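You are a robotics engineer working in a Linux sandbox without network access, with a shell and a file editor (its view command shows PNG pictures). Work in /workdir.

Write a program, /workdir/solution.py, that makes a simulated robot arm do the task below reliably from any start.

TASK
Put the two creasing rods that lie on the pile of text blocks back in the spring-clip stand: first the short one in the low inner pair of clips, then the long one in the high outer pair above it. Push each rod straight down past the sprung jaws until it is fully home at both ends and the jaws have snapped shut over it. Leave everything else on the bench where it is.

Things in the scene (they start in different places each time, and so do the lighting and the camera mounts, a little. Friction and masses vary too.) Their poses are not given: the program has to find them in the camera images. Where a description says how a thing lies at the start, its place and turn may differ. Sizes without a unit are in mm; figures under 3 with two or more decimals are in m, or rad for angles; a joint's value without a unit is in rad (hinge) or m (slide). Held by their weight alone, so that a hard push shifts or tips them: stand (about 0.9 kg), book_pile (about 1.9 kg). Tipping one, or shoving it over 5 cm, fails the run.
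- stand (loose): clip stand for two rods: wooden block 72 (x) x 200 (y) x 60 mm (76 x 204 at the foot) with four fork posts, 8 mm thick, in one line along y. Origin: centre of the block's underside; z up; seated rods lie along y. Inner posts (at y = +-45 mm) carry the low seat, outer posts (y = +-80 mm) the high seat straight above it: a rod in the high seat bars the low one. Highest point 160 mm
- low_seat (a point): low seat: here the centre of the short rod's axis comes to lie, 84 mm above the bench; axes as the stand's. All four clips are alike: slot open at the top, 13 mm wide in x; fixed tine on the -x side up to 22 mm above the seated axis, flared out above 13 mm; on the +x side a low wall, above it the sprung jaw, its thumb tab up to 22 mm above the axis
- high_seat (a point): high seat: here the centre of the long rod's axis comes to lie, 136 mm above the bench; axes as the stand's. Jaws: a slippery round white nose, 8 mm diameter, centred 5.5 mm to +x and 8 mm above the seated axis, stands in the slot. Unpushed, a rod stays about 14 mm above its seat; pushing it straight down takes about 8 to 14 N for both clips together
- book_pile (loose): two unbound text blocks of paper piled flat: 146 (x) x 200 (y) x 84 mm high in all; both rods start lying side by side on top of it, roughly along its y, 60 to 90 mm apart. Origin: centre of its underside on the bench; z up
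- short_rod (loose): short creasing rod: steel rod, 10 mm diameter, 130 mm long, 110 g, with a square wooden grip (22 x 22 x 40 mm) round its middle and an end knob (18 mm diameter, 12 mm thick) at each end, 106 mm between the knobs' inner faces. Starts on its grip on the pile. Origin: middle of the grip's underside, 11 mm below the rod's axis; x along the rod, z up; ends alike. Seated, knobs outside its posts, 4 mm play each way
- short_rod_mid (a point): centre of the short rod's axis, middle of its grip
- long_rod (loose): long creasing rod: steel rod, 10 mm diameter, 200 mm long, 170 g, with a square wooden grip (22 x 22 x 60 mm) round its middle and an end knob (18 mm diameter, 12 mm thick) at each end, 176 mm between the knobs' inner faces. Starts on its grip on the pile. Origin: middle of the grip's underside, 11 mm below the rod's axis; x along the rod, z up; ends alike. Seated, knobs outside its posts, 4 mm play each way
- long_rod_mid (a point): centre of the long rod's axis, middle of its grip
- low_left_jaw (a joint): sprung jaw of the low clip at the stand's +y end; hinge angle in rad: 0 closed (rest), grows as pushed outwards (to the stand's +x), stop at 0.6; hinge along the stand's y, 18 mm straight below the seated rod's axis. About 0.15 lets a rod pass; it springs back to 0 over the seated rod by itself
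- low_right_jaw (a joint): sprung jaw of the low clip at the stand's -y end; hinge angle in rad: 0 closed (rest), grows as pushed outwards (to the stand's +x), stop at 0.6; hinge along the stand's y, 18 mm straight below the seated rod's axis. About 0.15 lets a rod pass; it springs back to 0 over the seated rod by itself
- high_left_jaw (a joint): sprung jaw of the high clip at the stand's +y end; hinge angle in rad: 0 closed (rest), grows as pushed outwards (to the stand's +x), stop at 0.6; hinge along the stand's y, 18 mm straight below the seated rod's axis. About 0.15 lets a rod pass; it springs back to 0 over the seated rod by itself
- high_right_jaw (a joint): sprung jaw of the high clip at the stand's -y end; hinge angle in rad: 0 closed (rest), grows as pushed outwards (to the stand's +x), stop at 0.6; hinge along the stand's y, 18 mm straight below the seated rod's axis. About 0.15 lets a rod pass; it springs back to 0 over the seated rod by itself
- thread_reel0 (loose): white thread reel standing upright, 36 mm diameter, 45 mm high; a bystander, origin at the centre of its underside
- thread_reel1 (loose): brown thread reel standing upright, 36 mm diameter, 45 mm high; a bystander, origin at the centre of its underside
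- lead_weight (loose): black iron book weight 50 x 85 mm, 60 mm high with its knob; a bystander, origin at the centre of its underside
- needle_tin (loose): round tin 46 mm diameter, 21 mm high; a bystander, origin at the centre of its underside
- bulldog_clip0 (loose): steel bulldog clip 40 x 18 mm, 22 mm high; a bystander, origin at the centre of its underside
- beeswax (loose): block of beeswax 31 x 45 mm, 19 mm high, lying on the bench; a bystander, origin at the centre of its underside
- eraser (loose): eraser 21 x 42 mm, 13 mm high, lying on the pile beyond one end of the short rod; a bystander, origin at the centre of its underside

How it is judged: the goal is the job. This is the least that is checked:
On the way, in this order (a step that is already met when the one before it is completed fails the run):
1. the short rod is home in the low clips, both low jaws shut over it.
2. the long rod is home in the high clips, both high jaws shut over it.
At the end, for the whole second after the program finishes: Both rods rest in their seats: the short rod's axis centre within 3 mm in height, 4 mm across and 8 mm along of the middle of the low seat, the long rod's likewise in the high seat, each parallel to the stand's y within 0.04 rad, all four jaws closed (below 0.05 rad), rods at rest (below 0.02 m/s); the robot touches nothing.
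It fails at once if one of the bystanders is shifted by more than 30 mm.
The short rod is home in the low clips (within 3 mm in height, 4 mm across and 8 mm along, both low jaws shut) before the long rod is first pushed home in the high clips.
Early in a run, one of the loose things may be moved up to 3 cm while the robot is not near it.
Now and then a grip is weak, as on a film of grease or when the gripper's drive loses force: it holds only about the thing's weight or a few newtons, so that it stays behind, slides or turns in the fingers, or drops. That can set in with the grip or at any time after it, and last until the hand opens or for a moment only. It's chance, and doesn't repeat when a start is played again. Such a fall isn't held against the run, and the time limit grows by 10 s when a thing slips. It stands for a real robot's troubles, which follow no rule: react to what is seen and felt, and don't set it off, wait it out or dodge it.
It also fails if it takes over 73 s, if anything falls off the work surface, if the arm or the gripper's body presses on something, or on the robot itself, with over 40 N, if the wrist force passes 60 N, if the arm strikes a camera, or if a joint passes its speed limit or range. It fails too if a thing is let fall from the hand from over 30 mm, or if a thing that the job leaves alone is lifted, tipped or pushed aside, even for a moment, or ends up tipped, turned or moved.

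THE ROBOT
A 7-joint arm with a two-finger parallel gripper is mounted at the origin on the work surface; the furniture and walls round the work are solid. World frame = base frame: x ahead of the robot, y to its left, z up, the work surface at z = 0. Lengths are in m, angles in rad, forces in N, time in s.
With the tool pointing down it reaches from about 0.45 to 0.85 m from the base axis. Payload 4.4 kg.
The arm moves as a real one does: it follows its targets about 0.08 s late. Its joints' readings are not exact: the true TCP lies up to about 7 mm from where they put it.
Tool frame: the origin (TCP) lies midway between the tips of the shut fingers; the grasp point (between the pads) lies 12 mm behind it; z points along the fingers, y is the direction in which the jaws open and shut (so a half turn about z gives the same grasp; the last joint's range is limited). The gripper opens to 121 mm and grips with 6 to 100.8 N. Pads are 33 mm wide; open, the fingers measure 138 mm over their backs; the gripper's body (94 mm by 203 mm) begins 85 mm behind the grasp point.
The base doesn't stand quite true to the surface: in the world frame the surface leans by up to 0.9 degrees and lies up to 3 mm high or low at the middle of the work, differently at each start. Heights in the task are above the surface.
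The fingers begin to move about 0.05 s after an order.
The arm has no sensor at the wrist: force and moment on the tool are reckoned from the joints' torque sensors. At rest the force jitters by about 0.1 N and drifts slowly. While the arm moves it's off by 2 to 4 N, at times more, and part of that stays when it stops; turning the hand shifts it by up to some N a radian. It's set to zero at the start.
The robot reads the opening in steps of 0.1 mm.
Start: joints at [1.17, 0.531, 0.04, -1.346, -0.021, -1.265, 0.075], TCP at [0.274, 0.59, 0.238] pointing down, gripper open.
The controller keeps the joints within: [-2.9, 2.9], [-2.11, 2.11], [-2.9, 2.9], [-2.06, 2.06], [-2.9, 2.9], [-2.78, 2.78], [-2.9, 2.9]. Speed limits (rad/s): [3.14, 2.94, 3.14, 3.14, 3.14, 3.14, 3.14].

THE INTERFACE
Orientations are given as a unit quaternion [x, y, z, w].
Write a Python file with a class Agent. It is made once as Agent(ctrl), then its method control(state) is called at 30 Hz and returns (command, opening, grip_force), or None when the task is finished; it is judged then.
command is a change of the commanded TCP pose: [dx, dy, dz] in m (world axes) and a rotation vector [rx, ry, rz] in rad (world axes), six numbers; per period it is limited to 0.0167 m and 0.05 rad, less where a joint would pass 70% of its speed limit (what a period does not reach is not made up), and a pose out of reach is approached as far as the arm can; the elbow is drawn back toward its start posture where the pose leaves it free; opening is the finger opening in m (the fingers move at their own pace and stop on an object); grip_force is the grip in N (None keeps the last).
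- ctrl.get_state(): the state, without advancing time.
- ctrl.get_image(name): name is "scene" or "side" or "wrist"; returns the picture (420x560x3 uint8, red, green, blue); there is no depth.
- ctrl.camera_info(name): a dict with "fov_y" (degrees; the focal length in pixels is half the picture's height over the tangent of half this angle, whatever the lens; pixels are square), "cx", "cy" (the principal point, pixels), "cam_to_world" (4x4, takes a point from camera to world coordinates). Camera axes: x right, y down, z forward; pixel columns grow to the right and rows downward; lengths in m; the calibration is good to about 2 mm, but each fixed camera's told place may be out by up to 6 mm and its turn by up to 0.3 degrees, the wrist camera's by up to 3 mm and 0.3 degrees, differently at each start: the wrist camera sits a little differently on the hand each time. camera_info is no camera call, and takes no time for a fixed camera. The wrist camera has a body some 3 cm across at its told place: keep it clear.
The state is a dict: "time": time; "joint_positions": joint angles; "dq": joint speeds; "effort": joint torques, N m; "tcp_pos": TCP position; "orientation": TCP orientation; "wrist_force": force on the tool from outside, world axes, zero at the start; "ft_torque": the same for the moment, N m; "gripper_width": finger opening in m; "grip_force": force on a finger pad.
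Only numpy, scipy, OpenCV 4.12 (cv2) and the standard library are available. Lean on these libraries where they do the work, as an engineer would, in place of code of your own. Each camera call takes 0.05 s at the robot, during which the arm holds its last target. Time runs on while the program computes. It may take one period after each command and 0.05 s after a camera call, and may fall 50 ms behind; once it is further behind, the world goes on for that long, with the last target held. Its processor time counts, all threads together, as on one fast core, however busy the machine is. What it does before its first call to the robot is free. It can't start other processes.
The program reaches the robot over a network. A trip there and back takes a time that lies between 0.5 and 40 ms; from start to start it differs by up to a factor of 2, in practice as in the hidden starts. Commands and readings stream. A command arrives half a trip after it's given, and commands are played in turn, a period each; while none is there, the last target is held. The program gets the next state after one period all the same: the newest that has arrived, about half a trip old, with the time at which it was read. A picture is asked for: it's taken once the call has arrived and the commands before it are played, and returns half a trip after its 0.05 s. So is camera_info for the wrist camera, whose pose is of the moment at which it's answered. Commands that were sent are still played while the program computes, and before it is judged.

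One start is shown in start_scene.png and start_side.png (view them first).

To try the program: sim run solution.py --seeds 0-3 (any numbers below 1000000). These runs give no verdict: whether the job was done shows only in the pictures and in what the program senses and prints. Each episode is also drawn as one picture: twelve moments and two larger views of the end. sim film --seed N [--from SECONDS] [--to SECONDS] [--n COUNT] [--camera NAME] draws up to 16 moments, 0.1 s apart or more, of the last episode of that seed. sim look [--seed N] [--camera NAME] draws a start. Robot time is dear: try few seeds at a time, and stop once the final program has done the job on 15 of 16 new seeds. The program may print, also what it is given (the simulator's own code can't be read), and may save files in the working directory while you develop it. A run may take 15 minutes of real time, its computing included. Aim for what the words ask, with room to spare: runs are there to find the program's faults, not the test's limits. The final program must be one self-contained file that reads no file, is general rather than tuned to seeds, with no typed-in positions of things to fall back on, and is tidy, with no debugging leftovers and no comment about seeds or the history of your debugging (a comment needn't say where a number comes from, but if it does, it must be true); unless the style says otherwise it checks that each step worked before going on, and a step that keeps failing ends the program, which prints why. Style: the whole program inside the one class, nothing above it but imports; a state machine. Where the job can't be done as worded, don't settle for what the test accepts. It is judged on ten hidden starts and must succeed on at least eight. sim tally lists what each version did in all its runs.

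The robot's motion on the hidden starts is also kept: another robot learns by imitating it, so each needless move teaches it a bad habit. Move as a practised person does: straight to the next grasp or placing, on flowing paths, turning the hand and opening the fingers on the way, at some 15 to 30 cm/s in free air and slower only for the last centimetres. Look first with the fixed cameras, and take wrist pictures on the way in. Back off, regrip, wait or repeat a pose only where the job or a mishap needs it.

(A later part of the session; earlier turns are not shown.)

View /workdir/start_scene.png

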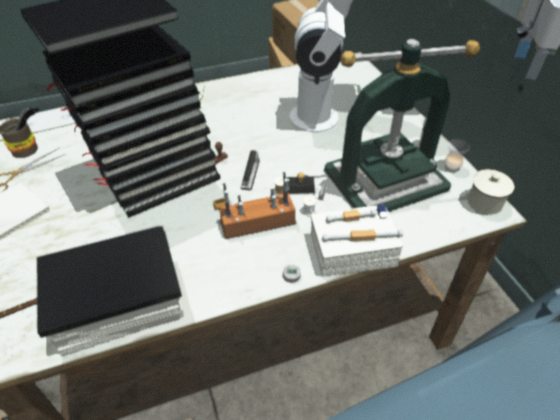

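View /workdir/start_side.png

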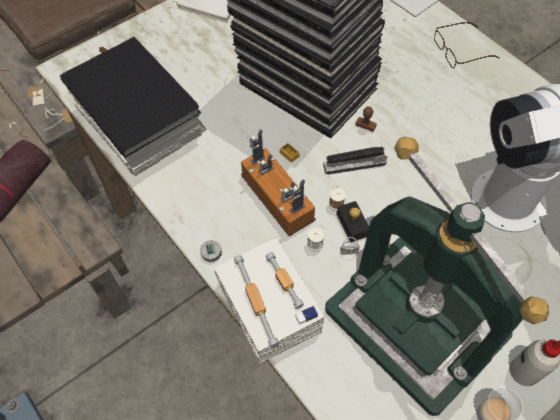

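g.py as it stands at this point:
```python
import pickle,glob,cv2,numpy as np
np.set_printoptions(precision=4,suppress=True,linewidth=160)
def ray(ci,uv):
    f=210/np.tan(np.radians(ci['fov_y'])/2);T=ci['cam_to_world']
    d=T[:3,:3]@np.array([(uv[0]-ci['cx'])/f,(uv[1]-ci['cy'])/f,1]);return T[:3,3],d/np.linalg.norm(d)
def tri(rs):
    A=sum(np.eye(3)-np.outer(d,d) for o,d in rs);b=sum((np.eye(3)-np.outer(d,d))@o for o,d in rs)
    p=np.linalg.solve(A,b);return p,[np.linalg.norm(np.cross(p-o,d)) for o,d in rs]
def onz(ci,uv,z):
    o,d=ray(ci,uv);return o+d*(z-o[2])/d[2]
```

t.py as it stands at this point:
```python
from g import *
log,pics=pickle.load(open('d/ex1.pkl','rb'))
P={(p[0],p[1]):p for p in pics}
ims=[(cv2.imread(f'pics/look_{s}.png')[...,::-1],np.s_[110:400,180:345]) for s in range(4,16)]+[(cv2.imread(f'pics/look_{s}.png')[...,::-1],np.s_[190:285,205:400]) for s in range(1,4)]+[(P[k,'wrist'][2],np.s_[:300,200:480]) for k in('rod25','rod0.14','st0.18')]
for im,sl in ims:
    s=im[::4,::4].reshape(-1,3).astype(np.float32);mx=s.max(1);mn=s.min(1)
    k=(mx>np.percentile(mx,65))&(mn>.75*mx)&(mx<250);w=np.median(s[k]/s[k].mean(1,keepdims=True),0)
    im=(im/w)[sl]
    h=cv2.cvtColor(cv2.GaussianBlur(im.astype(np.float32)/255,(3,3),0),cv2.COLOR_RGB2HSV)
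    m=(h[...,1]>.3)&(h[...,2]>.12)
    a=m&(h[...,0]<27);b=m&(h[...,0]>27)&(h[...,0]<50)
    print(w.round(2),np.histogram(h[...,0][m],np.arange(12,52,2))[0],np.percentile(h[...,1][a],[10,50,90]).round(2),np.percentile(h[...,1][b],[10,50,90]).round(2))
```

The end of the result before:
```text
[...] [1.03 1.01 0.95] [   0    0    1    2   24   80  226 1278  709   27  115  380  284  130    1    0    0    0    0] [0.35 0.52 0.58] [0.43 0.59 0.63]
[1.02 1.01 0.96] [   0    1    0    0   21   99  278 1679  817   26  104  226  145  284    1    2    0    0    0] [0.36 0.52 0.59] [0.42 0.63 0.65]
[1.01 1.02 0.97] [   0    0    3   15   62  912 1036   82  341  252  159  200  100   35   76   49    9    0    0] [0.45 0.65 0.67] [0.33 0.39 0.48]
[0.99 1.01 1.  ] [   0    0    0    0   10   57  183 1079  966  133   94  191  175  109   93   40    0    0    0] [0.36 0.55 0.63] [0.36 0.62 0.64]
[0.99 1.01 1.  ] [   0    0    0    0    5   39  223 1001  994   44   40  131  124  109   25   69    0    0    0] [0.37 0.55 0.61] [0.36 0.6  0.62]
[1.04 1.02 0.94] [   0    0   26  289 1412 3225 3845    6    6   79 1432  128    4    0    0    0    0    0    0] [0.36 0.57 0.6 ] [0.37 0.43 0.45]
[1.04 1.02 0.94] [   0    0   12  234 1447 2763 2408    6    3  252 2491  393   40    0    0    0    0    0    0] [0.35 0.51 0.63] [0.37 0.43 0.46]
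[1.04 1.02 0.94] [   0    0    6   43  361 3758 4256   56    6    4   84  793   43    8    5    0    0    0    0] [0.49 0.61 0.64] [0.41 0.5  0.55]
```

```bash
cd /workdir; cat > solution.py <<'E'
from itertools import product
from types import SimpleNamespace

import cv2
import numpy as np
from scipy.interpolate import CubicSpline
from scipy.spatial.transform import Rotation, Slerp
from scipy.special import expit


class Agent:
    """Puts the short and then the long creasing rod into the spring-clip stand.

    A state machine: each state is a generator that yields once per control
    period and returns the name of the next state.

        survey -> approach -> grasp -> carry -> insert -> check -> (next rod)
                     ^                                      |
                     +--------------- search <--- mishap ---+

    Things are found by fitting the outlines of their models to colour edges.
    Poses are 4x4 matrices. A rod's frame lies at the middle of its axis and the
    stand's under its middle; both have x along the rods and z up. A hand pose is
    [x, y, z, yaw, pitch] of the TCP with the fingers down.
    """

    RATE = 30.0

    # The things, from the task's drawings.
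    RODS = (dict(name="short", length=0.130, grip=0.040, seat=0.084, post=0.045),
            dict(name="long", length=0.200, grip=0.060, seat=0.136, post=0.080))
    GRIP_SIDE = 0.022
    PILE_TOP = 0.084
    BLOCK_TOP = 0.060
    STAND_TOP = 0.160
    NOSE_REST = 0.014       # an unpushed rod lies this far above its seat

    # Hand and motion.
    OPENING = 0.050
    GRIP_FORCE = 60.0
    TIP_DEPTH = 0.006       # finger tips below the axis of a gripped rod
    CLEARANCE = 0.022       # between the stand's top and what passes over it
    TINE_BIAS = 0.0012      # the jaws press a passing rod towards the fixed tines
    FAST, BRISK, SLOW, PUSH = 0.28, 0.18, 0.05, 0.02
    TURN_SPEED = 1.0
    SWING_RADIUS = 0.68     # keeps the hand outside the book press
    SWING_BEARING = 0.4
    BUMP_FORCE = 14.0
    HOME_FORCE = 22.0
    MAX_TRIES = 4

    # Cameras.
    HAND_ROW = 286          # the gripper's body fills the wrist picture below this
    PICTURE_AGE = 0.05      # of a picture, against the state read just after it

    def __init__(self, ctrl):
        self.ctrl = ctrl
        self.states = dict(survey=self.survey, approach=self.approach, grasp=self.grasp,
                           carry=self.carry, insert=self.insert, check=self.check,
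                           search=self.search)
        self.running = self.survey()
        self.state = None
        self.hand = None                    # commanded hand pose
        self.plan = np.zeros((0, 5))        # its changes in the coming periods
        self.opening = self.OPENING
        self.lenses = {}
        self.mount = None                   # wrist camera in the tool frame
        self.stand_parts = self.stand_model()
        self.stand = None
        self.jaw_side = 0                   # the jaws lie on this side in the stand's y
        self.rods = [SimpleNamespace(**spec, parts=self.rod_model(spec), pose=None,
                                     held=None, tries=0) for spec in self.RODS]
        self.rod = self.rods[0]

    def control(self, state):
        self.state = state
        if self.hand is None:
            self.hand = self.hand_of(self.tool())
        while True:
            try:
                next(self.running)
                break
            except StopIteration as end:
                if end.value is None:
                    return None
                self.running = self.states[end.value]()
        before = self.tool_of(self.hand)
        if len(self.plan):
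            self.hand, self.plan = self.hand + self.plan[0], self.plan[1:]
        after = self.tool_of(self.hand)
        turn = Rotation.from_matrix(after[:3, :3] @ before[:3, :3].T).as_rotvec()
        return np.r_[after[:3, 3] - before[:3, 3], turn], self.opening, self.GRIP_FORCE

    # ------------------------------------------------------------------ states

    def survey(self):
        """Find everything with the fixed cameras and swing round to the first rod."""
        for name in ("scene", "side", "wrist"):
            self.lenses[name] = self.ctrl.camera_info(name)
        self.mount = np.linalg.inv(self.tool()) @ self.lenses["wrist"]["cam_to_world"]
        for name in ("side", "scene"):
            view = self.look(name)
            if self.stand is None:
                self.stand = self.find_stand(view)
            self.classify(view)
            for rod in self.rods:
                if rod.pose is None:
                    rod.pose = self.find_rod(rod, [view], [self.PILE_TOP + self.GRIP_SIDE / 2])
            if self.stand is not None and all(rod.pose is not None for rod in self.rods):
                break
        else:
            return self.give_up("the fixed cameras do not show the stand and both rods")
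        self.calibrate_mount(self.look("wrist"))
        via = self.SWING_RADIUS * np.array([np.cos(self.SWING_BEARING), np.sin(self.SWING_BEARING)])
        self.move(self.over(self.grasp_hand()), self.FAST, via=via)
        yield
        return "approach"

    def approach(self):
        """Refine the rod's pose on the way in and lower the open fingers round its grip."""
        rod = self.rod
        yield from self.until_within(0.012)
        view = self.look("wrist")
        pose = self.find_rod(rod, [view], [rod.pose[2, 3]], near=rod.pose)
        if pose is None:
            return self.mishap("the rod is not where it was seen")
        rod.pose = pose
        for later in self.rods[self.rods.index(rod) + 1:]:
            self.follow_neighbour(later, view)
        return "grasp"

    def grasp(self):
        """Go down to the grip and close the fingers on it."""
        rod = self.rod
        if not (yield from self.descend(self.grasp_hand())):
            return self.mishap("the hand met something on its way down to the rod")
        yield from self.work_fingers(0.0)
        if not self.holding():
            return self.mishap("the fingers did not close on the grip")
        held = np.linalg.inv(self.tool()) @ rod.pose
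        rod.held = self.square_in_fingers(held)
        return "insert" if self.in_clips(rod.pose) else "carry"

    def carry(self):
        """Lift the rod over the stand, and measure both on the way in."""
        rod = self.rod
        self.cross_to(self.over(self.seat_hand(0.0)))
        for distance in (0.075, 0.006):
            if not (yield from self.until_within(distance, self.holding)):
                return self.mishap("the rod slipped out of the fingers")
            view = self.look("wrist")
            seen = self.track_stand(view)
            self.track_held_rod(view)
            self.move(self.over(self.seat_hand(0.0)), self.BRISK)
        if not seen:
            return self.mishap("the wrist camera does not show the stand")
        return "insert"

    def insert(self):
        """Lower the rod into its clips and push until it is felt to be home."""
        entry = self.seat_hand(self.NOSE_REST + 0.006)
        if self.hand[2] > entry[2]:
            if not (yield from self.descend(entry, self.holding, flow=True)):
                return self.mishap("the rod slipped or met something above the clips")
        rest = self.force()
        self.move(self.seat_hand(-0.008), self.PUSH, ramp=0.15)
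        yield from self.until_within(0.0, lambda: self.holding() and self.force() - rest < self.HOME_FORCE)
        self.stop()
        self.rod.pose = self.tool() @ self.rod.held
        return "check"

    def check(self):
        """Let go, rise, and see whether the rod lies in its seat."""
        rod = self.rod
        yield from self.let_go()
        self.move(self.over(self.hand), self.BRISK)
        yield from self.until_within(0.012)
        view = self.look("wrist")
        self.track_stand(view)
        if not self.seated(rod, view):
            return self.mishap("the rod is not home in its clips")
        print(f"the {rod.name} rod is home")
        if rod is self.rods[-1]:
            yield from self.until_within(0.0)
            return None
        self.rod = self.rods[self.rods.index(rod) + 1]
        self.cross_to(self.over(self.grasp_hand()))
        return "approach"

    def search(self):
        """After a mishap: let go, rise and find the rod again, wherever it lies."""
        yield
        return None

    def mishap(self, what):
        self.stop()
        self.rod.tries += 1
        if self.rod.tries >= self.MAX_TRIES:
            return self.give_up(f"{what} ({self.rod.name} rod, try {self.rod.tries})")
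        print(f"{self.rod.name} rod: {what}; trying again")
        return "search"

    @staticmethod
    def give_up(why):
        print("giving up:", why)

    # ------------------------------------------------------------------ motion

    def move(self, goal, speed, start=0, ramp=0.4, via=None):
        """Lay a smooth move to `goal` over those under way, `start` periods from now."""
        origin = self.hand + self.plan.sum(0)
        knots = [origin, goal]
        if via is not None:
            knots.insert(1, np.r_[via, (origin[2:] + goal[2:]) / 2])
        chords = np.r_[0, np.cumsum(np.linalg.norm(np.diff(knots, axis=0)[:, :3], axis=1) + 1e-6)]
        path = CubicSpline(chords, knots)(np.linspace(0, chords[-1], 50))
        arc = np.r_[0, np.cumsum(np.linalg.norm(np.diff(path, axis=0)[:, :3], axis=1) + 1e-9)]
        cruise = max(arc[-1] / speed, np.abs(goal - origin)[3:].max() / self.TURN_SPEED)
        pace = np.convolve(np.ones(int(cruise * self.RATE) + 1), np.hanning(int(ramp * self.RATE) + 2)[1:-1])
        done = np.r_[0, np.cumsum(pace)] / pace.sum() * arc[-1]
        steps = np.diff([np.interp(done, arc, column) for column in path.T]).T
        end = start + len(steps)
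        self.plan = np.pad(self.plan, ((0, max(0, end - len(self.plan))), (0, 0)))
        self.plan[start:end] += steps

    def wait_for(self, distance, axes=slice(0, 3)):
        """Periods until the planned motion has less than `distance` left along `axes`."""
        left = np.cumsum(self.plan[::-1, axes], axis=0)
        return int((np.linalg.norm(left, axis=1) > distance).sum())

    def until_within(self, distance, fine=lambda: True):
        """Run the plan until `distance` is left. False as soon as `fine` fails."""
        while self.wait_for(distance):
            if not fine():
                return False
            yield
        return True

    def cross_to(self, goal):
        """Rise to the goal's height and round the corner into the level move."""
        self.move(np.r_[(self.hand + self.plan.sum(0))[:2], goal[2], self.hand[3:]], self.FAST)
        self.move(goal, self.FAST, start=self.wait_for(0.045, slice(2, 3)), ramp=0.5)

    def descend(self, goal, fine=lambda: True, flow=False):
        """Line up and go straight down to `goal`, slowly at the end. False on a bump."""
        height = (self.hand + self.plan.sum(0))[2]
        self.move(np.r_[goal[:2], height, goal[3:]], self.BRISK, ramp=0.3)
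        start = self.wait_for(0.008, slice(0, 2))
        if height > goal[2] + 0.02:
            self.move(goal + [0, 0, 0.012, 0, 0], self.BRISK, start=start)
            start = self.wait_for(0.004)
        self.move(goal, self.SLOW, start=start, ramp=0.2)
        rest = self.force()
        return (yield from self.until_within(0.001 if flow else 0.0,
                                             lambda: fine() and self.force() - rest < self.BUMP_FORCE))

    def stop(self):
        self.plan = self.plan[:0]

    def work_fingers(self, opening):
        """Open or close the fingers and wait until they have stopped."""
        self.opening = opening
        widths = []
        while len(widths) < 7 or (np.ptp(widths[-3:]) > 0.0003 and len(widths) < self.RATE):
            widths.append(self.state["gripper_width"])
            yield

    def let_go(self):
        self.opening = self.OPENING
        self.rod.held = None
        for _ in range(int(self.RATE)):
            if self.state["gripper_width"] > self.GRIP_SIDE + 0.008:
                break
            yield

    def holding(self):
        return abs(self.state["gripper_width"] - self.GRIP_SIDE) < 0.004

    def force(self):
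        return self.state["wrist_force"][2]

    # ------------------------------------------------------------------- poses

    @staticmethod
    def frame(position, rotation):
        pose = np.eye(4)
        pose[:3, :3], pose[:3, 3] = rotation.as_matrix(), position
        return pose

    @staticmethod
    def apply(pose, points):
        return points @ pose[:3, :3].T + pose[:3, 3]

    def level(self, position, yaw=0.0):
        return self.frame(position, Rotation.from_euler("z", yaw))

    def tool(self):
        return self.frame(self.state["tcp_pos"], Rotation.from_quat(self.state["orientation"]))

    def tool_of(self, hand):
        return self.frame(hand[:3], Rotation.from_euler("ZYX", [hand[3], hand[4], np.pi]))

    @staticmethod
    def hand_of(tool):
        return np.r_[tool[:3, 3], np.arctan2(tool[1, 0], tool[0, 0]), -np.arcsin(tool[2, 0])]

    def facing(self, pose):
        """Of a thing's two like ends, put x on the one that suits the arm's last joint."""
        outward = pose[:2, 3]
        return pose if pose[0, 0] * outward[1] - pose[1, 0] * outward[0] + 0.3 * pose[:2, 0] @ outward > 0 \
            else pose @ self.level([0, 0, 0], np.pi)

    def grasp_hand(self):
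        hand = self.hand_of(self.rod.pose)
        hand[2] -= self.TIP_DEPTH
        hand[4] = 0.0
        return hand

    def square_in_fingers(self, held):
        """The flat pads centre and align the grip; its place along them stays."""
        return self.frame(held[:3, 3] * [1, 0, 1], Rotation.from_euler("YX", [-np.arcsin(held[2, 0]), np.pi]))

    def seat(self, rod):
        return self.stand @ self.level([0, 0, rod.seat])

    def seat_hand(self, height):
        """The hand pose that holds the rod `height` above its seat."""
        target = self.seat(self.rod) @ self.level([0, -self.jaw_side * self.TINE_BIAS, height])
        hand = self.hand_of(target @ np.linalg.inv(self.rod.held))
        hand[:3] = target[:3, 3] - self.tool_of(hand)[:3, :3] @ self.rod.held[:3, 3]
        return hand

    def over(self, hand):
        """The same hand pose at the height for crossing the stand."""
        return np.r_[hand[:2], self.stand[2, 3] + self.STAND_TOP + self.CLEARANCE, hand[3:]]

    def in_clips(self, pose):
        """Whether the rod lies in the mouths of its clips, needing only the push."""
        off = np.linalg.inv(self.seat(self.rod)) @ pose
        return (abs(off[0, 3]) < 0.005 and abs(off[1, 3]) < 0.005 and abs(off[1, 0]) < 0.06
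                and abs(off[2, 3]) < self.NOSE_REST + 0.007)

    # ------------------------------------------------------------------ models
    # A model is a list of convex parts: (material, layer, corner points).
    # A part hides the outlines of the others in its layer and below.

    @staticmethod
    def box(xs, ys, zs):
        return np.array(list(product(xs, ys, zs)), float)

    @staticmethod
    def cylinder(xs, radius):
        turn = np.linspace(0, 2 * np.pi, 24, endpoint=False)
        return np.array([(x, radius * np.cos(a), radius * np.sin(a)) for x in xs for a in turn])

    def rod_model(self, spec):
        end, grip, side = spec["length"] / 2, spec["grip"] / 2, self.GRIP_SIDE / 2
        bevel = (-side + 0.0015, side - 0.0015)
        parts = [("grip", 0, np.vstack([self.box((-grip + 0.001, grip - 0.001), (-side, side), bevel),
                                        self.box((-grip + 0.001, grip - 0.001), bevel, (-side, side))]))]
        for sign in (-1, 1):
            parts.append(("steel", 0, self.cylinder((sign * grip, sign * (end - 0.012)), 0.005)))
            parts.append(("steel", 0, self.cylinder((sign * (end - 0.012), sign * end), 0.009)))
        return parts

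    def stand_model(self):
        top = self.BLOCK_TOP
        parts = [("block", 0, np.vstack([self.box((-0.100, 0.100), (-0.036, 0.036), (0.004, top - 0.002)),
                                         self.box((-0.098, 0.098), (-0.034, 0.034), (top,))]))]
        for x, y in product((-0.062, 0.062), (-0.029, 0.029)):
            parts.append(("steel", 1, self.cylinder((top + 0.001,), 0.004)[:, ::-1] + [x, y, 0]))
        for spec, sign in product(self.RODS, (-1, 1)):
            xs = sign * spec["post"] + np.array([-0.005, 0.005])
            parts.append((None, 2, self.box(xs, (-0.014, 0.014), (top, spec["seat"]))))
            parts.append((None, 2, self.box(xs, (-0.021, 0.021), (spec["seat"], spec["seat"] + 0.023))))
        return parts

    # ------------------------------------------------------------------ vision

    def look(self, name):
        """Take a picture and note where it was taken from and what the hand hides."""
        before = self.ctrl.get_state()
        image = self.ctrl.get_image(name)
        after = self.state = self.ctrl.get_state()
        share = np.clip(1 - self.PICTURE_AGE / (after["time"] - before["time"]), 0, 1)
        turn = Slerp([0, 1], Rotation.from_quat([before["orientation"], after["orientation"]]))(share)
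        tool = self.frame(before["tcp_pos"] + share * (after["tcp_pos"] - before["tcp_pos"]), turn)
        lens = self.lenses[name]
        view = SimpleNamespace(name=name, image=image.astype(np.float32), tool=tool,
                               width=after["gripper_width"],
                               pose=tool @ self.mount if name == "wrist" else lens["cam_to_world"],
                               focal=image.shape[0] / 2 / np.tan(np.radians(lens["fov_y"]) / 2),
                               centre=np.array([lens["cx"], lens["cy"]]),
                               blind=np.zeros(image.shape[:2], np.uint8))
        view.hsv = cv2.cvtColor(cv2.GaussianBlur(view.image, (3, 3), 0.6), cv2.COLOR_RGB2HSV)
        if name == "wrist":
            view.blind[self.HAND_ROW:] = 1
            for sign in (-1, 1):
                ys = sign * (view.width / 2 + np.array([0.0, 0.011]))
                self.paint(view.blind, self.project(view, tool, self.box((-0.018, 0.018), ys, (0, -0.08))))
        self.classify(view)
        return view

    def classify(self, view):
        """Mark the two woods; the grips are yellower than the stand, whatever the light."""
        hue, saturation, value = cv2.split(view.hsv)
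        wood = (saturation > 0.3) & (value > 25) & (hue > 12) & (hue < 52)
        split = 32.0
        if self.stand is not None:
            spots = self.box(np.linspace(-0.09, 0.09, 19), np.linspace(-0.03, 0.03, 7), (self.BLOCK_TOP,))
            pixels = self.project(view, self.stand, spots)
            hues = self.sample(hue, pixels)[self.sample(wood, pixels) > 0]
            hues = hues[hues < split]
            split = np.median(hues) + 4.0 if len(hues) > 12 else 30.0
        view.marks = dict(block=wood & (hue < split), grip=wood & (hue >= split))

    def project(self, view, pose, points):
        local = self.apply(np.linalg.inv(view.pose) @ pose, points)
        return local[..., :2] / np.maximum(local[..., 2:], 0.02) * view.focal + view.centre

    @staticmethod
    def unproject(view, pixels, height):
        rays = np.c_[(pixels - view.centre) / view.focal, np.ones(len(pixels))] @ view.pose[:3, :3].T
        return view.pose[:3, 3] + rays * (height - view.pose[2, 3]) / np.minimum(rays[:, 2:], -1e-3)

    @staticmethod
    def sample(image, pixels, outside=0):
        """The nearest pixels' values."""
        u, v = np.rint(np.moveaxis(pixels, -1, 0)).astype(int)
        inside = (u >= 0) & (u < image.shape[1]) & (v >= 0) & (v < image.shape[0])
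        values = image[v * inside, u * inside]
        values[~inside] = outside
        return values

    @staticmethod
    def paint(mask, pixels, value=1):
        hull = cv2.convexHull(np.rint(pixels).astype(np.int32))
        cv2.fillConvexPoly(mask, hull, value)
        cv2.polylines(mask, [hull], True, value, 3)

    def blobs(self, view, material, least):
        """The pixels of each patch of a material that has at least `least` of them."""
        mask = cv2.morphologyEx(view.marks[material].view(np.uint8), cv2.MORPH_OPEN, np.ones((3, 3), np.uint8))
        count, labels, stats, _ = cv2.connectedComponentsWithStats(mask)
        for label in range(1, count):
            u, v, width, height, area = stats[label]
            if area >= least:
                yield np.argwhere(labels[v:v + height, u:u + width] == label)[:, ::-1] + [u, v]

    def outline(self, view, parts, pose):
        """Visible points of a model's outline, with their outward normals and materials."""
        corners = [self.project(view, pose, part[2]).astype(np.float32) for part in parts]
        hulls = [cv2.convexHull(pixels, returnPoints=False)[:, 0] for pixels in corners]
        points, normals, owners = [np.zeros((0, 3))], [np.zeros((0, 2))], [np.zeros(0, int)]
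        for index, (material, _, model) in enumerate(parts):
            if material is not None:
                ring = np.r_[hulls[index], hulls[index][0]]
                sides = np.diff(corners[index][ring], axis=0)
                lengths = np.linalg.norm(sides, axis=1) + 1e-6
                arc = np.r_[0, np.cumsum(lengths)]
                at = np.arange(1.0, arc[-1], max(2.0, arc[-1] / 200))
                side = np.searchsorted(arc, at) - 1
                share = ((at - arc[side]) / lengths[side])[:, None]
                points.append(model[ring[side]] * (1 - share) + model[ring[side + 1]] * share)
                normals.append(sides[side][:, ::-1] * [1, -1] / lengths[side, None])
                owners.append(np.full(len(at), index))
        points, normals, owners = map(np.concatenate, (points, normals, owners))
        pixels = self.project(view, pose, points)
        layers = np.array([part[1] for part in parts])
        keep = self.sample(view.blind, pixels, outside=1) == 0
        for index, hull in enumerate(hulls):
            polygon = corners[index][hull]
            outward = (np.roll(polygon, -1, axis=0) - polygon)[:, ::-1] * [1, -1]
            outward /= np.linalg.norm(outward, axis=1, keepdims=True) + 1e-6
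            inside = (pixels @ outward.T - (polygon * outward).sum(1)).max(1, initial=-np.inf) < 1.0
            keep &= ~(inside & (owners != index) & (layers[owners] <= layers[index]))
        materials = np.array([str(part[0]) for part in parts])[owners]
        return points[keep], normals[keep], materials[keep]

    def edges(self, view, pixels, normals, materials, reach):
        """Offset along each normal to the best edge of its material, and that edge's strength."""
        steps = np.arange(-reach - 2, reach + 2.01, 0.5)
        lines = (pixels[:, None] + steps[:, None] * normals[:, None]).astype(np.float32)
        colour = cv2.remap(view.image, lines, None, cv2.INTER_LINEAR)
        change = np.linalg.norm(colour[:, 5:-3] - colour[:, 3:-5], axis=2)
        inner, outer = np.s_[:, :-8], np.s_[:, 8:]
        blueness = np.log((colour[..., 2] + 8) / (colour[..., 0] + 8))
        gate = (blueness[inner] > -0.25) * (0.25 + 0.75 * expit((blueness[inner] - blueness[outer] - 0.05) / 0.03))
        for material, marks in view.marks.items():
            rows = materials == material
            mark = self.sample(marks, lines[rows])
            gate[rows] = mark[inner] & ~mark[outer]
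        steps = steps[4:-4]
        peaks = (change[:, 1:-1] >= change[:, :-2]) & (change[:, 1:-1] > change[:, 2:])
        strength = peaks * gate[:, 1:-1] * np.clip((change[:, 1:-1] - 3) / 15, 0, 1)
        best = np.argmax(strength * change[:, 1:-1] ** 0.3 * np.exp(-(steps[1:-1] / reach) ** 2), axis=1)
        rows = np.arange(len(best))
        left, top, right = (change[rows, best + k] for k in range(3))
        fine = np.clip((right - left) / (2 * (2 * top - left - right) + 1e-6), -0.5, 0.5)
        return steps[best + 1] + 0.5 * fine, strength[rows, best]

    def fit(self, views, parts, prior, spread, reaches=(6, 4, 3, 2, 2)):
        """Fit a model to the edges in the views, held to `prior` within `spread` (shifts
        and turns about the model's axes). Returns the pose and the share of the outline,
        of its worst material, that lies on edges."""
        pose, total = prior, np.zeros(6)
        stiffness = np.diag(1 / np.square(spread))
        for reach in reaches:
            normal, pull, hits = stiffness.copy(), -stiffness @ total, {}
            for view in views:
                points, normals, materials = self.outline(view, parts, pose)
                if len(points) < 10:
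                    continue
                pixels = self.project(view, pose, points)
                offset, strength = self.edges(view, pixels, normals, materials, reach)
                nudges = [np.broadcast_to(axis, points.shape) for axis in np.eye(3)]
                nudges += [np.cross(axis, points) for axis in np.eye(3)]
                moved = self.project(view, pose, points + 1e-5 * np.array(nudges))
                slopes = ((moved - pixels) * normals).sum(2) / 1e-5
                weight = strength / (1 + (offset / (0.35 * reach)) ** 2)
                normal += (slopes * weight) @ slopes.T
                pull += (slopes * weight) @ offset
                for material in set(materials):
                    hits.setdefault(material, []).extend(((strength > 0.15) & (abs(offset) < 1.2))[materials == material])
            if not hits:
                return prior, 0.0
            total = total + np.linalg.solve(normal, pull)
            pose = prior @ self.frame(total[:3], Rotation.from_rotvec(total[3:]))
        return pose, min((np.mean(found) for found in hits.values() if len(found) >= 10), default=0.0)

    def calibrate_mount(self, view):
        """Correct the wrist camera's told place by where it sees the blue pads' tips."""
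        view.marks = dict(pad=(abs(view.hsv[..., 0] - 203) < 20) & (view.hsv[..., 1] > 0.25))
        along = np.linspace(-0.012, 0.012, 25)
        points = np.vstack([self.box(along, (sign * view.width / 2,), (0.0,)) for sign in (-1, 1)])
        normals = np.c_[-np.sign(points[:, 1]), np.zeros(len(points))]
        pixels = self.project(view, view.tool, points)
        offset, strength = self.edges(view, pixels, normals, np.full(len(points), "pad"), 12)
        good = strength > 0.5
        if min(good[:len(along)].sum(), good[len(along):].sum()) > 8:
            moved = self.project(view, view.tool, points + 1e-5 * np.eye(3)[1:, None])
            slopes = ((moved - pixels) * normals).sum(2) / 1e-5
            self.mount[1:3, 3] -= np.linalg.lstsq(slopes.T[good], offset[good], rcond=None)[0]

    @staticmethod
    def in_reach(position):
        return 0.3 < np.hypot(*position[:2]) < 0.9

    def find_stand(self, view):
        """The stand's pose from the patch of wood that best fits its model, or None."""
        best, best_score = None, 0.4
        for pixels in self.blobs(view, "block", 300):
            spots = self.unproject(view, pixels, 0.7 * self.BLOCK_TOP)[:, :2]
            centre, size, angle = cv2.minAreaRect(spots.astype(np.float32))
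            if self.in_reach(centre) and 0.14 < max(size) < 0.30 and 0.05 < min(size) < 0.17:
                guess = self.facing(self.level([*centre, 0], np.radians(angle + 90 * (size[1] > size[0]))))
                pose, score = self.fit([view], self.stand_parts[:1], guess, [0.03, 0.03, 0.001, 0.002, 0.002, 0.3],
                                       (10, 8, 6, 4, 3, 2))
                if score > best_score:
                    best, best_score = pose, score
        return best

    def track_stand(self, view):
        """Update the stand's pose, which may have been moved by some centimetres."""
        view = SimpleNamespace(**{**vars(view), "blind": view.blind.copy()})
        for rod in self.rods:
            for part in rod.parts:
                pose = rod.pose if rod.held is None else view.tool @ rod.held
                self.paint(view.blind, self.project(view, pose, part[2]))
        open_view = SimpleNamespace(**{**vars(view), "blind": np.zeros_like(view.blind)})
        points, normals, _ = self.outline(open_view, self.stand_parts[:1], self.stand)
        pixels = self.project(view, self.stand, points)
        votes = np.where(view.blind, 0, np.where(view.marks["block"], 1, -1)).astype(np.int8)
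        shifts = self.box(range(-48, 49, 4), range(-48, 49, 4), (0,))[:, None, :2]
        scores = (self.sample(votes, pixels - 4 * normals + shifts).sum(1)
                  - self.sample(votes, pixels + 4 * normals + shifts).sum(1))
        shift = shifts[np.argmax(scores - 0.1 * np.linalg.norm(shifts[:, 0], axis=1))]
        middle = self.project(view, self.stand, np.array([[0, 0, self.BLOCK_TOP]]))
        ends = self.unproject(view, np.vstack([middle, middle + shift]), self.stand[2, 3] + self.BLOCK_TOP)
        guess = self.level(ends[1] - ends[0]) @ self.stand
        depth = 0.002 if self.jaw_side else 0.006
        pose, score = self.fit([view], self.stand_parts, guess, [0.01, 0.01, depth, 0.003, 0.003, 0.1], (8, 6, 4, 3, 2, 2))
        if score < 0.3:
            return False
        self.stand = pose
        if not self.jaw_side:
            self.jaw_side = max((1, -1), key=lambda side: self.nose_brightness(view, side))
        return True

    def nose_brightness(self, view, side):
        """How bright it is where the white noses would be, were the jaws on this side."""
        noses = np.vstack([self.box(sign * rod.post + np.array([-0.002, 0, 0.002]),
                                    side * np.array([0.004, 0.0055, 0.007]), (rod.seat + 0.011,))
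                           for rod, sign in product(self.rods, (-1, 1))])
        pixels = self.project(view, self.stand, noses)
        return np.mean(self.sample(view.hsv[..., 2], pixels) * (self.sample(view.blind, pixels) == 0))

    def find_rod(self, rod, views, heights, near=None, spread=(0.01, 0.01, 0.005, 0.002, 0.01, 0.1)):
        """The rod's pose from the grip-coloured patch that best fits its model, or None."""
        view = views[0]
        best, best_score = None, 0.45
        for pixels, height in product(self.blobs(view, "grip", 30), heights):
            spots = self.unproject(view, pixels, height)
            centre, size, _ = cv2.minAreaRect(spots[:, :2].astype(np.float32))
            if not (self.in_reach(centre) and 0.012 < min(size) < 0.045 and 0.02 < max(size) < rod.grip + 0.03):
                continue
            if near is not None and np.linalg.norm(near[:2, 3] - centre) > 0.055:
                continue
            guess = self.level([*centre, height], self.shaft_yaw(view, rod, np.r_[centre, height]))
            pose, score = self.fit(views, rod.parts, guess, spread)
            if score > best_score:
                best, best_score = self.facing(pose), score
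        return best

    def shaft_yaw(self, view, rod, centre):
        """The direction from the grip in which a narrow stripe stands out on both sides."""
        yaws = np.radians(np.arange(0, 180, 3))
        reach = np.linspace(rod.grip / 2 + 0.008, rod.length / 2 - 0.014, 8)
        spots = self.box((-0.011, 0, 0.011), np.r_[-reach, reach], (0,))[:, [1, 0, 2]]
        turned = spots @ Rotation.from_euler("z", yaws).as_matrix().transpose(0, 2, 1)
        pixels = self.project(view, self.level(centre), turned).reshape(len(yaws), 3, -1, 2)
        left, middle, right = self.sample(view.image, pixels).transpose(1, 0, 2, 3)
        contrast = np.minimum(np.linalg.norm(middle - left, axis=2), np.linalg.norm(middle - right, axis=2))
        grey = middle[..., 2] > 0.9 * middle[..., 0]
        hidden = self.sample(view.blind, pixels[:, 1], outside=1) > 0
        return yaws[np.argmax((np.minimum(contrast, 40) * grey * ~hidden).sum(1))]

    def follow_neighbour(self, rod, view):
        """Update a rod that still waits beside the one being fetched."""
        pose = self.find_rod(rod, [view], [self.rod.pose[2, 3]], near=rod.pose,
                             spread=(0.01, 0.01, 0.001, 0.002, 0.01, 0.1))
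        if pose is not None:
            rod.pose = pose

    def track_held_rod(self, view):
        """Measure how the rod sits in the fingers."""
        rod = self.rod
        pose, score = self.fit([view], rod.parts, view.tool @ rod.held,
                               [0.003, 0.0003, 0.002, 0.002, 0.01, 0.003])
        if score > 0.3:
            rod.held = np.linalg.inv(view.tool) @ pose

    def seated(self, rod, view):
        pose, score = self.fit([view], rod.parts, self.seat(rod) @ self.level([0, 0, self.NOSE_REST / 2]),
                               [0.005, 0.003, 0.01, 0.002, 0.01, 0.02])
        off = np.linalg.inv(self.seat(rod)) @ pose
        rod.pose = pose
        return score > 0.3 and np.all(np.abs(off[:3, 3]) < [0.008, 0.004, 0.005])
E
cat > off.py <<'E'
from g import *
import time,importlib
from solution import Agent
from scipy.spatial.transform import Rotation as R
class Fake:
    def set(s,im,a,b): s.im=im;s.q=[a,b]
    def get_state(s): return s.q.pop(0)
    def get_image(s,n): return s.im
def desc(p):
    if p is None: return None
    return np.r_[p[:3,3]*1000,R.from_matrix(p[:3,:3]).as_euler('ZYX',degrees=True)].round(2)
def draw(a,v,items,k=3):
    im=cv2.resize(v.image.astype(np.uint8)[...,::-1],None,fx=k,fy=k,interpolation=cv2.INTER_CUBIC)
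    for parts,pose in items:
        if pose is None: continue
        pts,n,m=a.outline(v,parts,pose);px=a.project(v,pose,pts)
        if not len(px):continue
        o,s=a.edges(v,px,n,m,2)
        for p,oo,ss in zip(px,o,s): cv2.circle(im,tuple(np.rint((p+.5)*k-.5).astype(int)),1,(0,255,0) if ss>.15 and abs(oo)<1.2 else (0,0,255),-1)
    return im
E
cat > t.py <<'E'
from off import *
log,pics=pickle.load(open('d/ex1.pkl','rb'))
f=Fake();a=Agent(f)
for p in pics[:3]:a.lenses[p[1]]=p[3]
a.state=pics[2][6];a.mount=np.linalg.inv(a.tool())@pics[2][3]['cam_to_world']
def view(p):
    s0=dict(p[5]);s0['time']-=.07
    f.set(p[2],s0,p[5]);return a.look(p[1])
for i in (1,0):
    a.stand=None
    t=time.time();v=view(pics[i]);a.stand=a.find_stand(v);a.classify(v);t1=time.time()
    for r in a.rods:r.pose=a.find_rod(r,[v],[.095])
    print(desc(a.stand),[desc(r.pose) for r in a.rods],t1-t,time.time()-t1)
cv2.imwrite('d/m2.png',draw(a,v,[(a.stand_parts,a.stand)]+[(r.parts,r.pose) for r in a.rods],5)[600:1800,900:1800])
m=a.mount.copy();a.calibrate_mount(view(pics[2]));print((a.mount-m)[:3,3])
for p in pics[3:6]:
    m=a.mount.copy();a.calibrate_mount(view(p));print((a.mount-m)[:3,3]);a.mount=m
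out=[]
for p in pics[3:]:
    if p[1]!='wrist':continue
    t=time.time();v=view(p);t1=time.time()
    ps=[a.find_rod(r,[v],[.095],near=r.pose) for r in a.rods];t2=time.time()
    a.jaw_side=0
    ok=a.track_stand(v)
    print(p[0],[desc(q) for q in ps],ok,desc(a.stand),a.jaw_side,np.diff([t,t1,t2,time.time()]))
    out.append(draw(a,v,[(a.stand_parts,a.stand)]+[(r.parts,q) for r,q in zip(a.rods,ps)])[:900,600:1200])
cv2.imwrite('d/m.png',np.vstack([np.hstack(out[0:3]),np.hstack([out[4],out[7],out[9]])]))
E
OMP_NUM_THREADS=1 python3 t.py
```

```text
[ 437.87 -324.43   -0.13  -94.41    0.01   -0.  ] [array([ 651.84, -162.73,   93.83,  -84.37,   -0.01,   -0.  ]), array([ 582.44, -161.5 ,   93.52,  -90.84,   -0.05,   -0.  ])] 0.022444486618041992 0.07477712631225586
[ 430.   -322.23    0.21  -94.72   -0.      0.01] [array([ 644.4 , -161.46,   94.2 ,  -85.15,    0.05,   -0.  ]), array([ 575.52, -162.11,   93.23,  -90.47,    0.13,   -0.  ])] 0.01465916633605957 0.07515668869018555
[0.     0.0017 0.0022]
[0. 0. 0.]
[ 0.     -0.     -0.0004]
[ 0.    -0.    -0.001]
rod25 [array([ 649.31, -155.83,   93.73,  -84.37,    0.01,   -0.01]), array([ 580.2 , -156.26,   92.96,  -89.4 ,   -0.05,   -0.01])] True [ 463.38 -328.29    4.94  -93.61    0.08    0.05] 1 [0.0023 0.0169 0.023 ]
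rod0.19 [array([ 649.12, -155.97,   96.27,  -84.41,    0.1 ,   -0.01]), array([ 580.23, -156.31,   93.52,  -89.45,   -0.02,   -0.01])] True [ 463.09 -328.91    4.07  -93.58    0.14    0.12] 1 [0.005  0.0219 0.0246]
rod0.14 [array([ 648.92, -155.99,   94.56,  -84.6 ,   -0.05,   -0.  ]), array([ 580.2 , -156.45,   93.66,  -89.57,   -0.03,   -0.01])] True [ 463.   -329.11    3.55  -93.4     0.19    0.21] 1 [0.0052 0.0186 0.0167]
mov [array([ 639.56, -162.89,   94.19,  -84.71,   -0.03,   -0.  ]), array([ 570.68, -163.61,   95.57,  -89.88,   -0.06,   -0.  ])] True [ 450.62 -336.4     1.88  -93.92    0.22    0.41] 1 [0.0048 0.0168 0.0211]
mov [None, None] True [ 450.99 -335.92    2.07  -93.92    0.2     0.39] 1 [0.004  0.0013 0.0205]
st26 [None, None] True [ 458.42 -329.78    2.62  -93.83    0.15    0.4 ] 1 [0.0044 0.0015 0.0202]
st0.21 [None, None] True [ 458.59 -330.21    1.59  -93.84    0.09    0.41] 1 [0.0036 0.0014 0.0207]
st0.18 [None, None] True [ 458.46 -330.04    1.9   -93.8     0.06    0.4 ] 1 [0.0037 0.0014 0.0205]
stb [None, None] True [ 458.43 -329.87    2.65  -93.74    0.05    0.41] 1 [0.003  0.0014 0.0216]
stc [None, None] True [ 458.5  -330.49    5.9   -93.66    0.02    0.07] 1 [0.003  0.0015 0.0216]
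closed [None, None] True [ 458.5  -330.45    4.19  -93.42   -0.01   -0.21] 1 [0.0036 0.0018 0.0255]
```

View /workdir/d/m.png

View /workdir/d/m2.png

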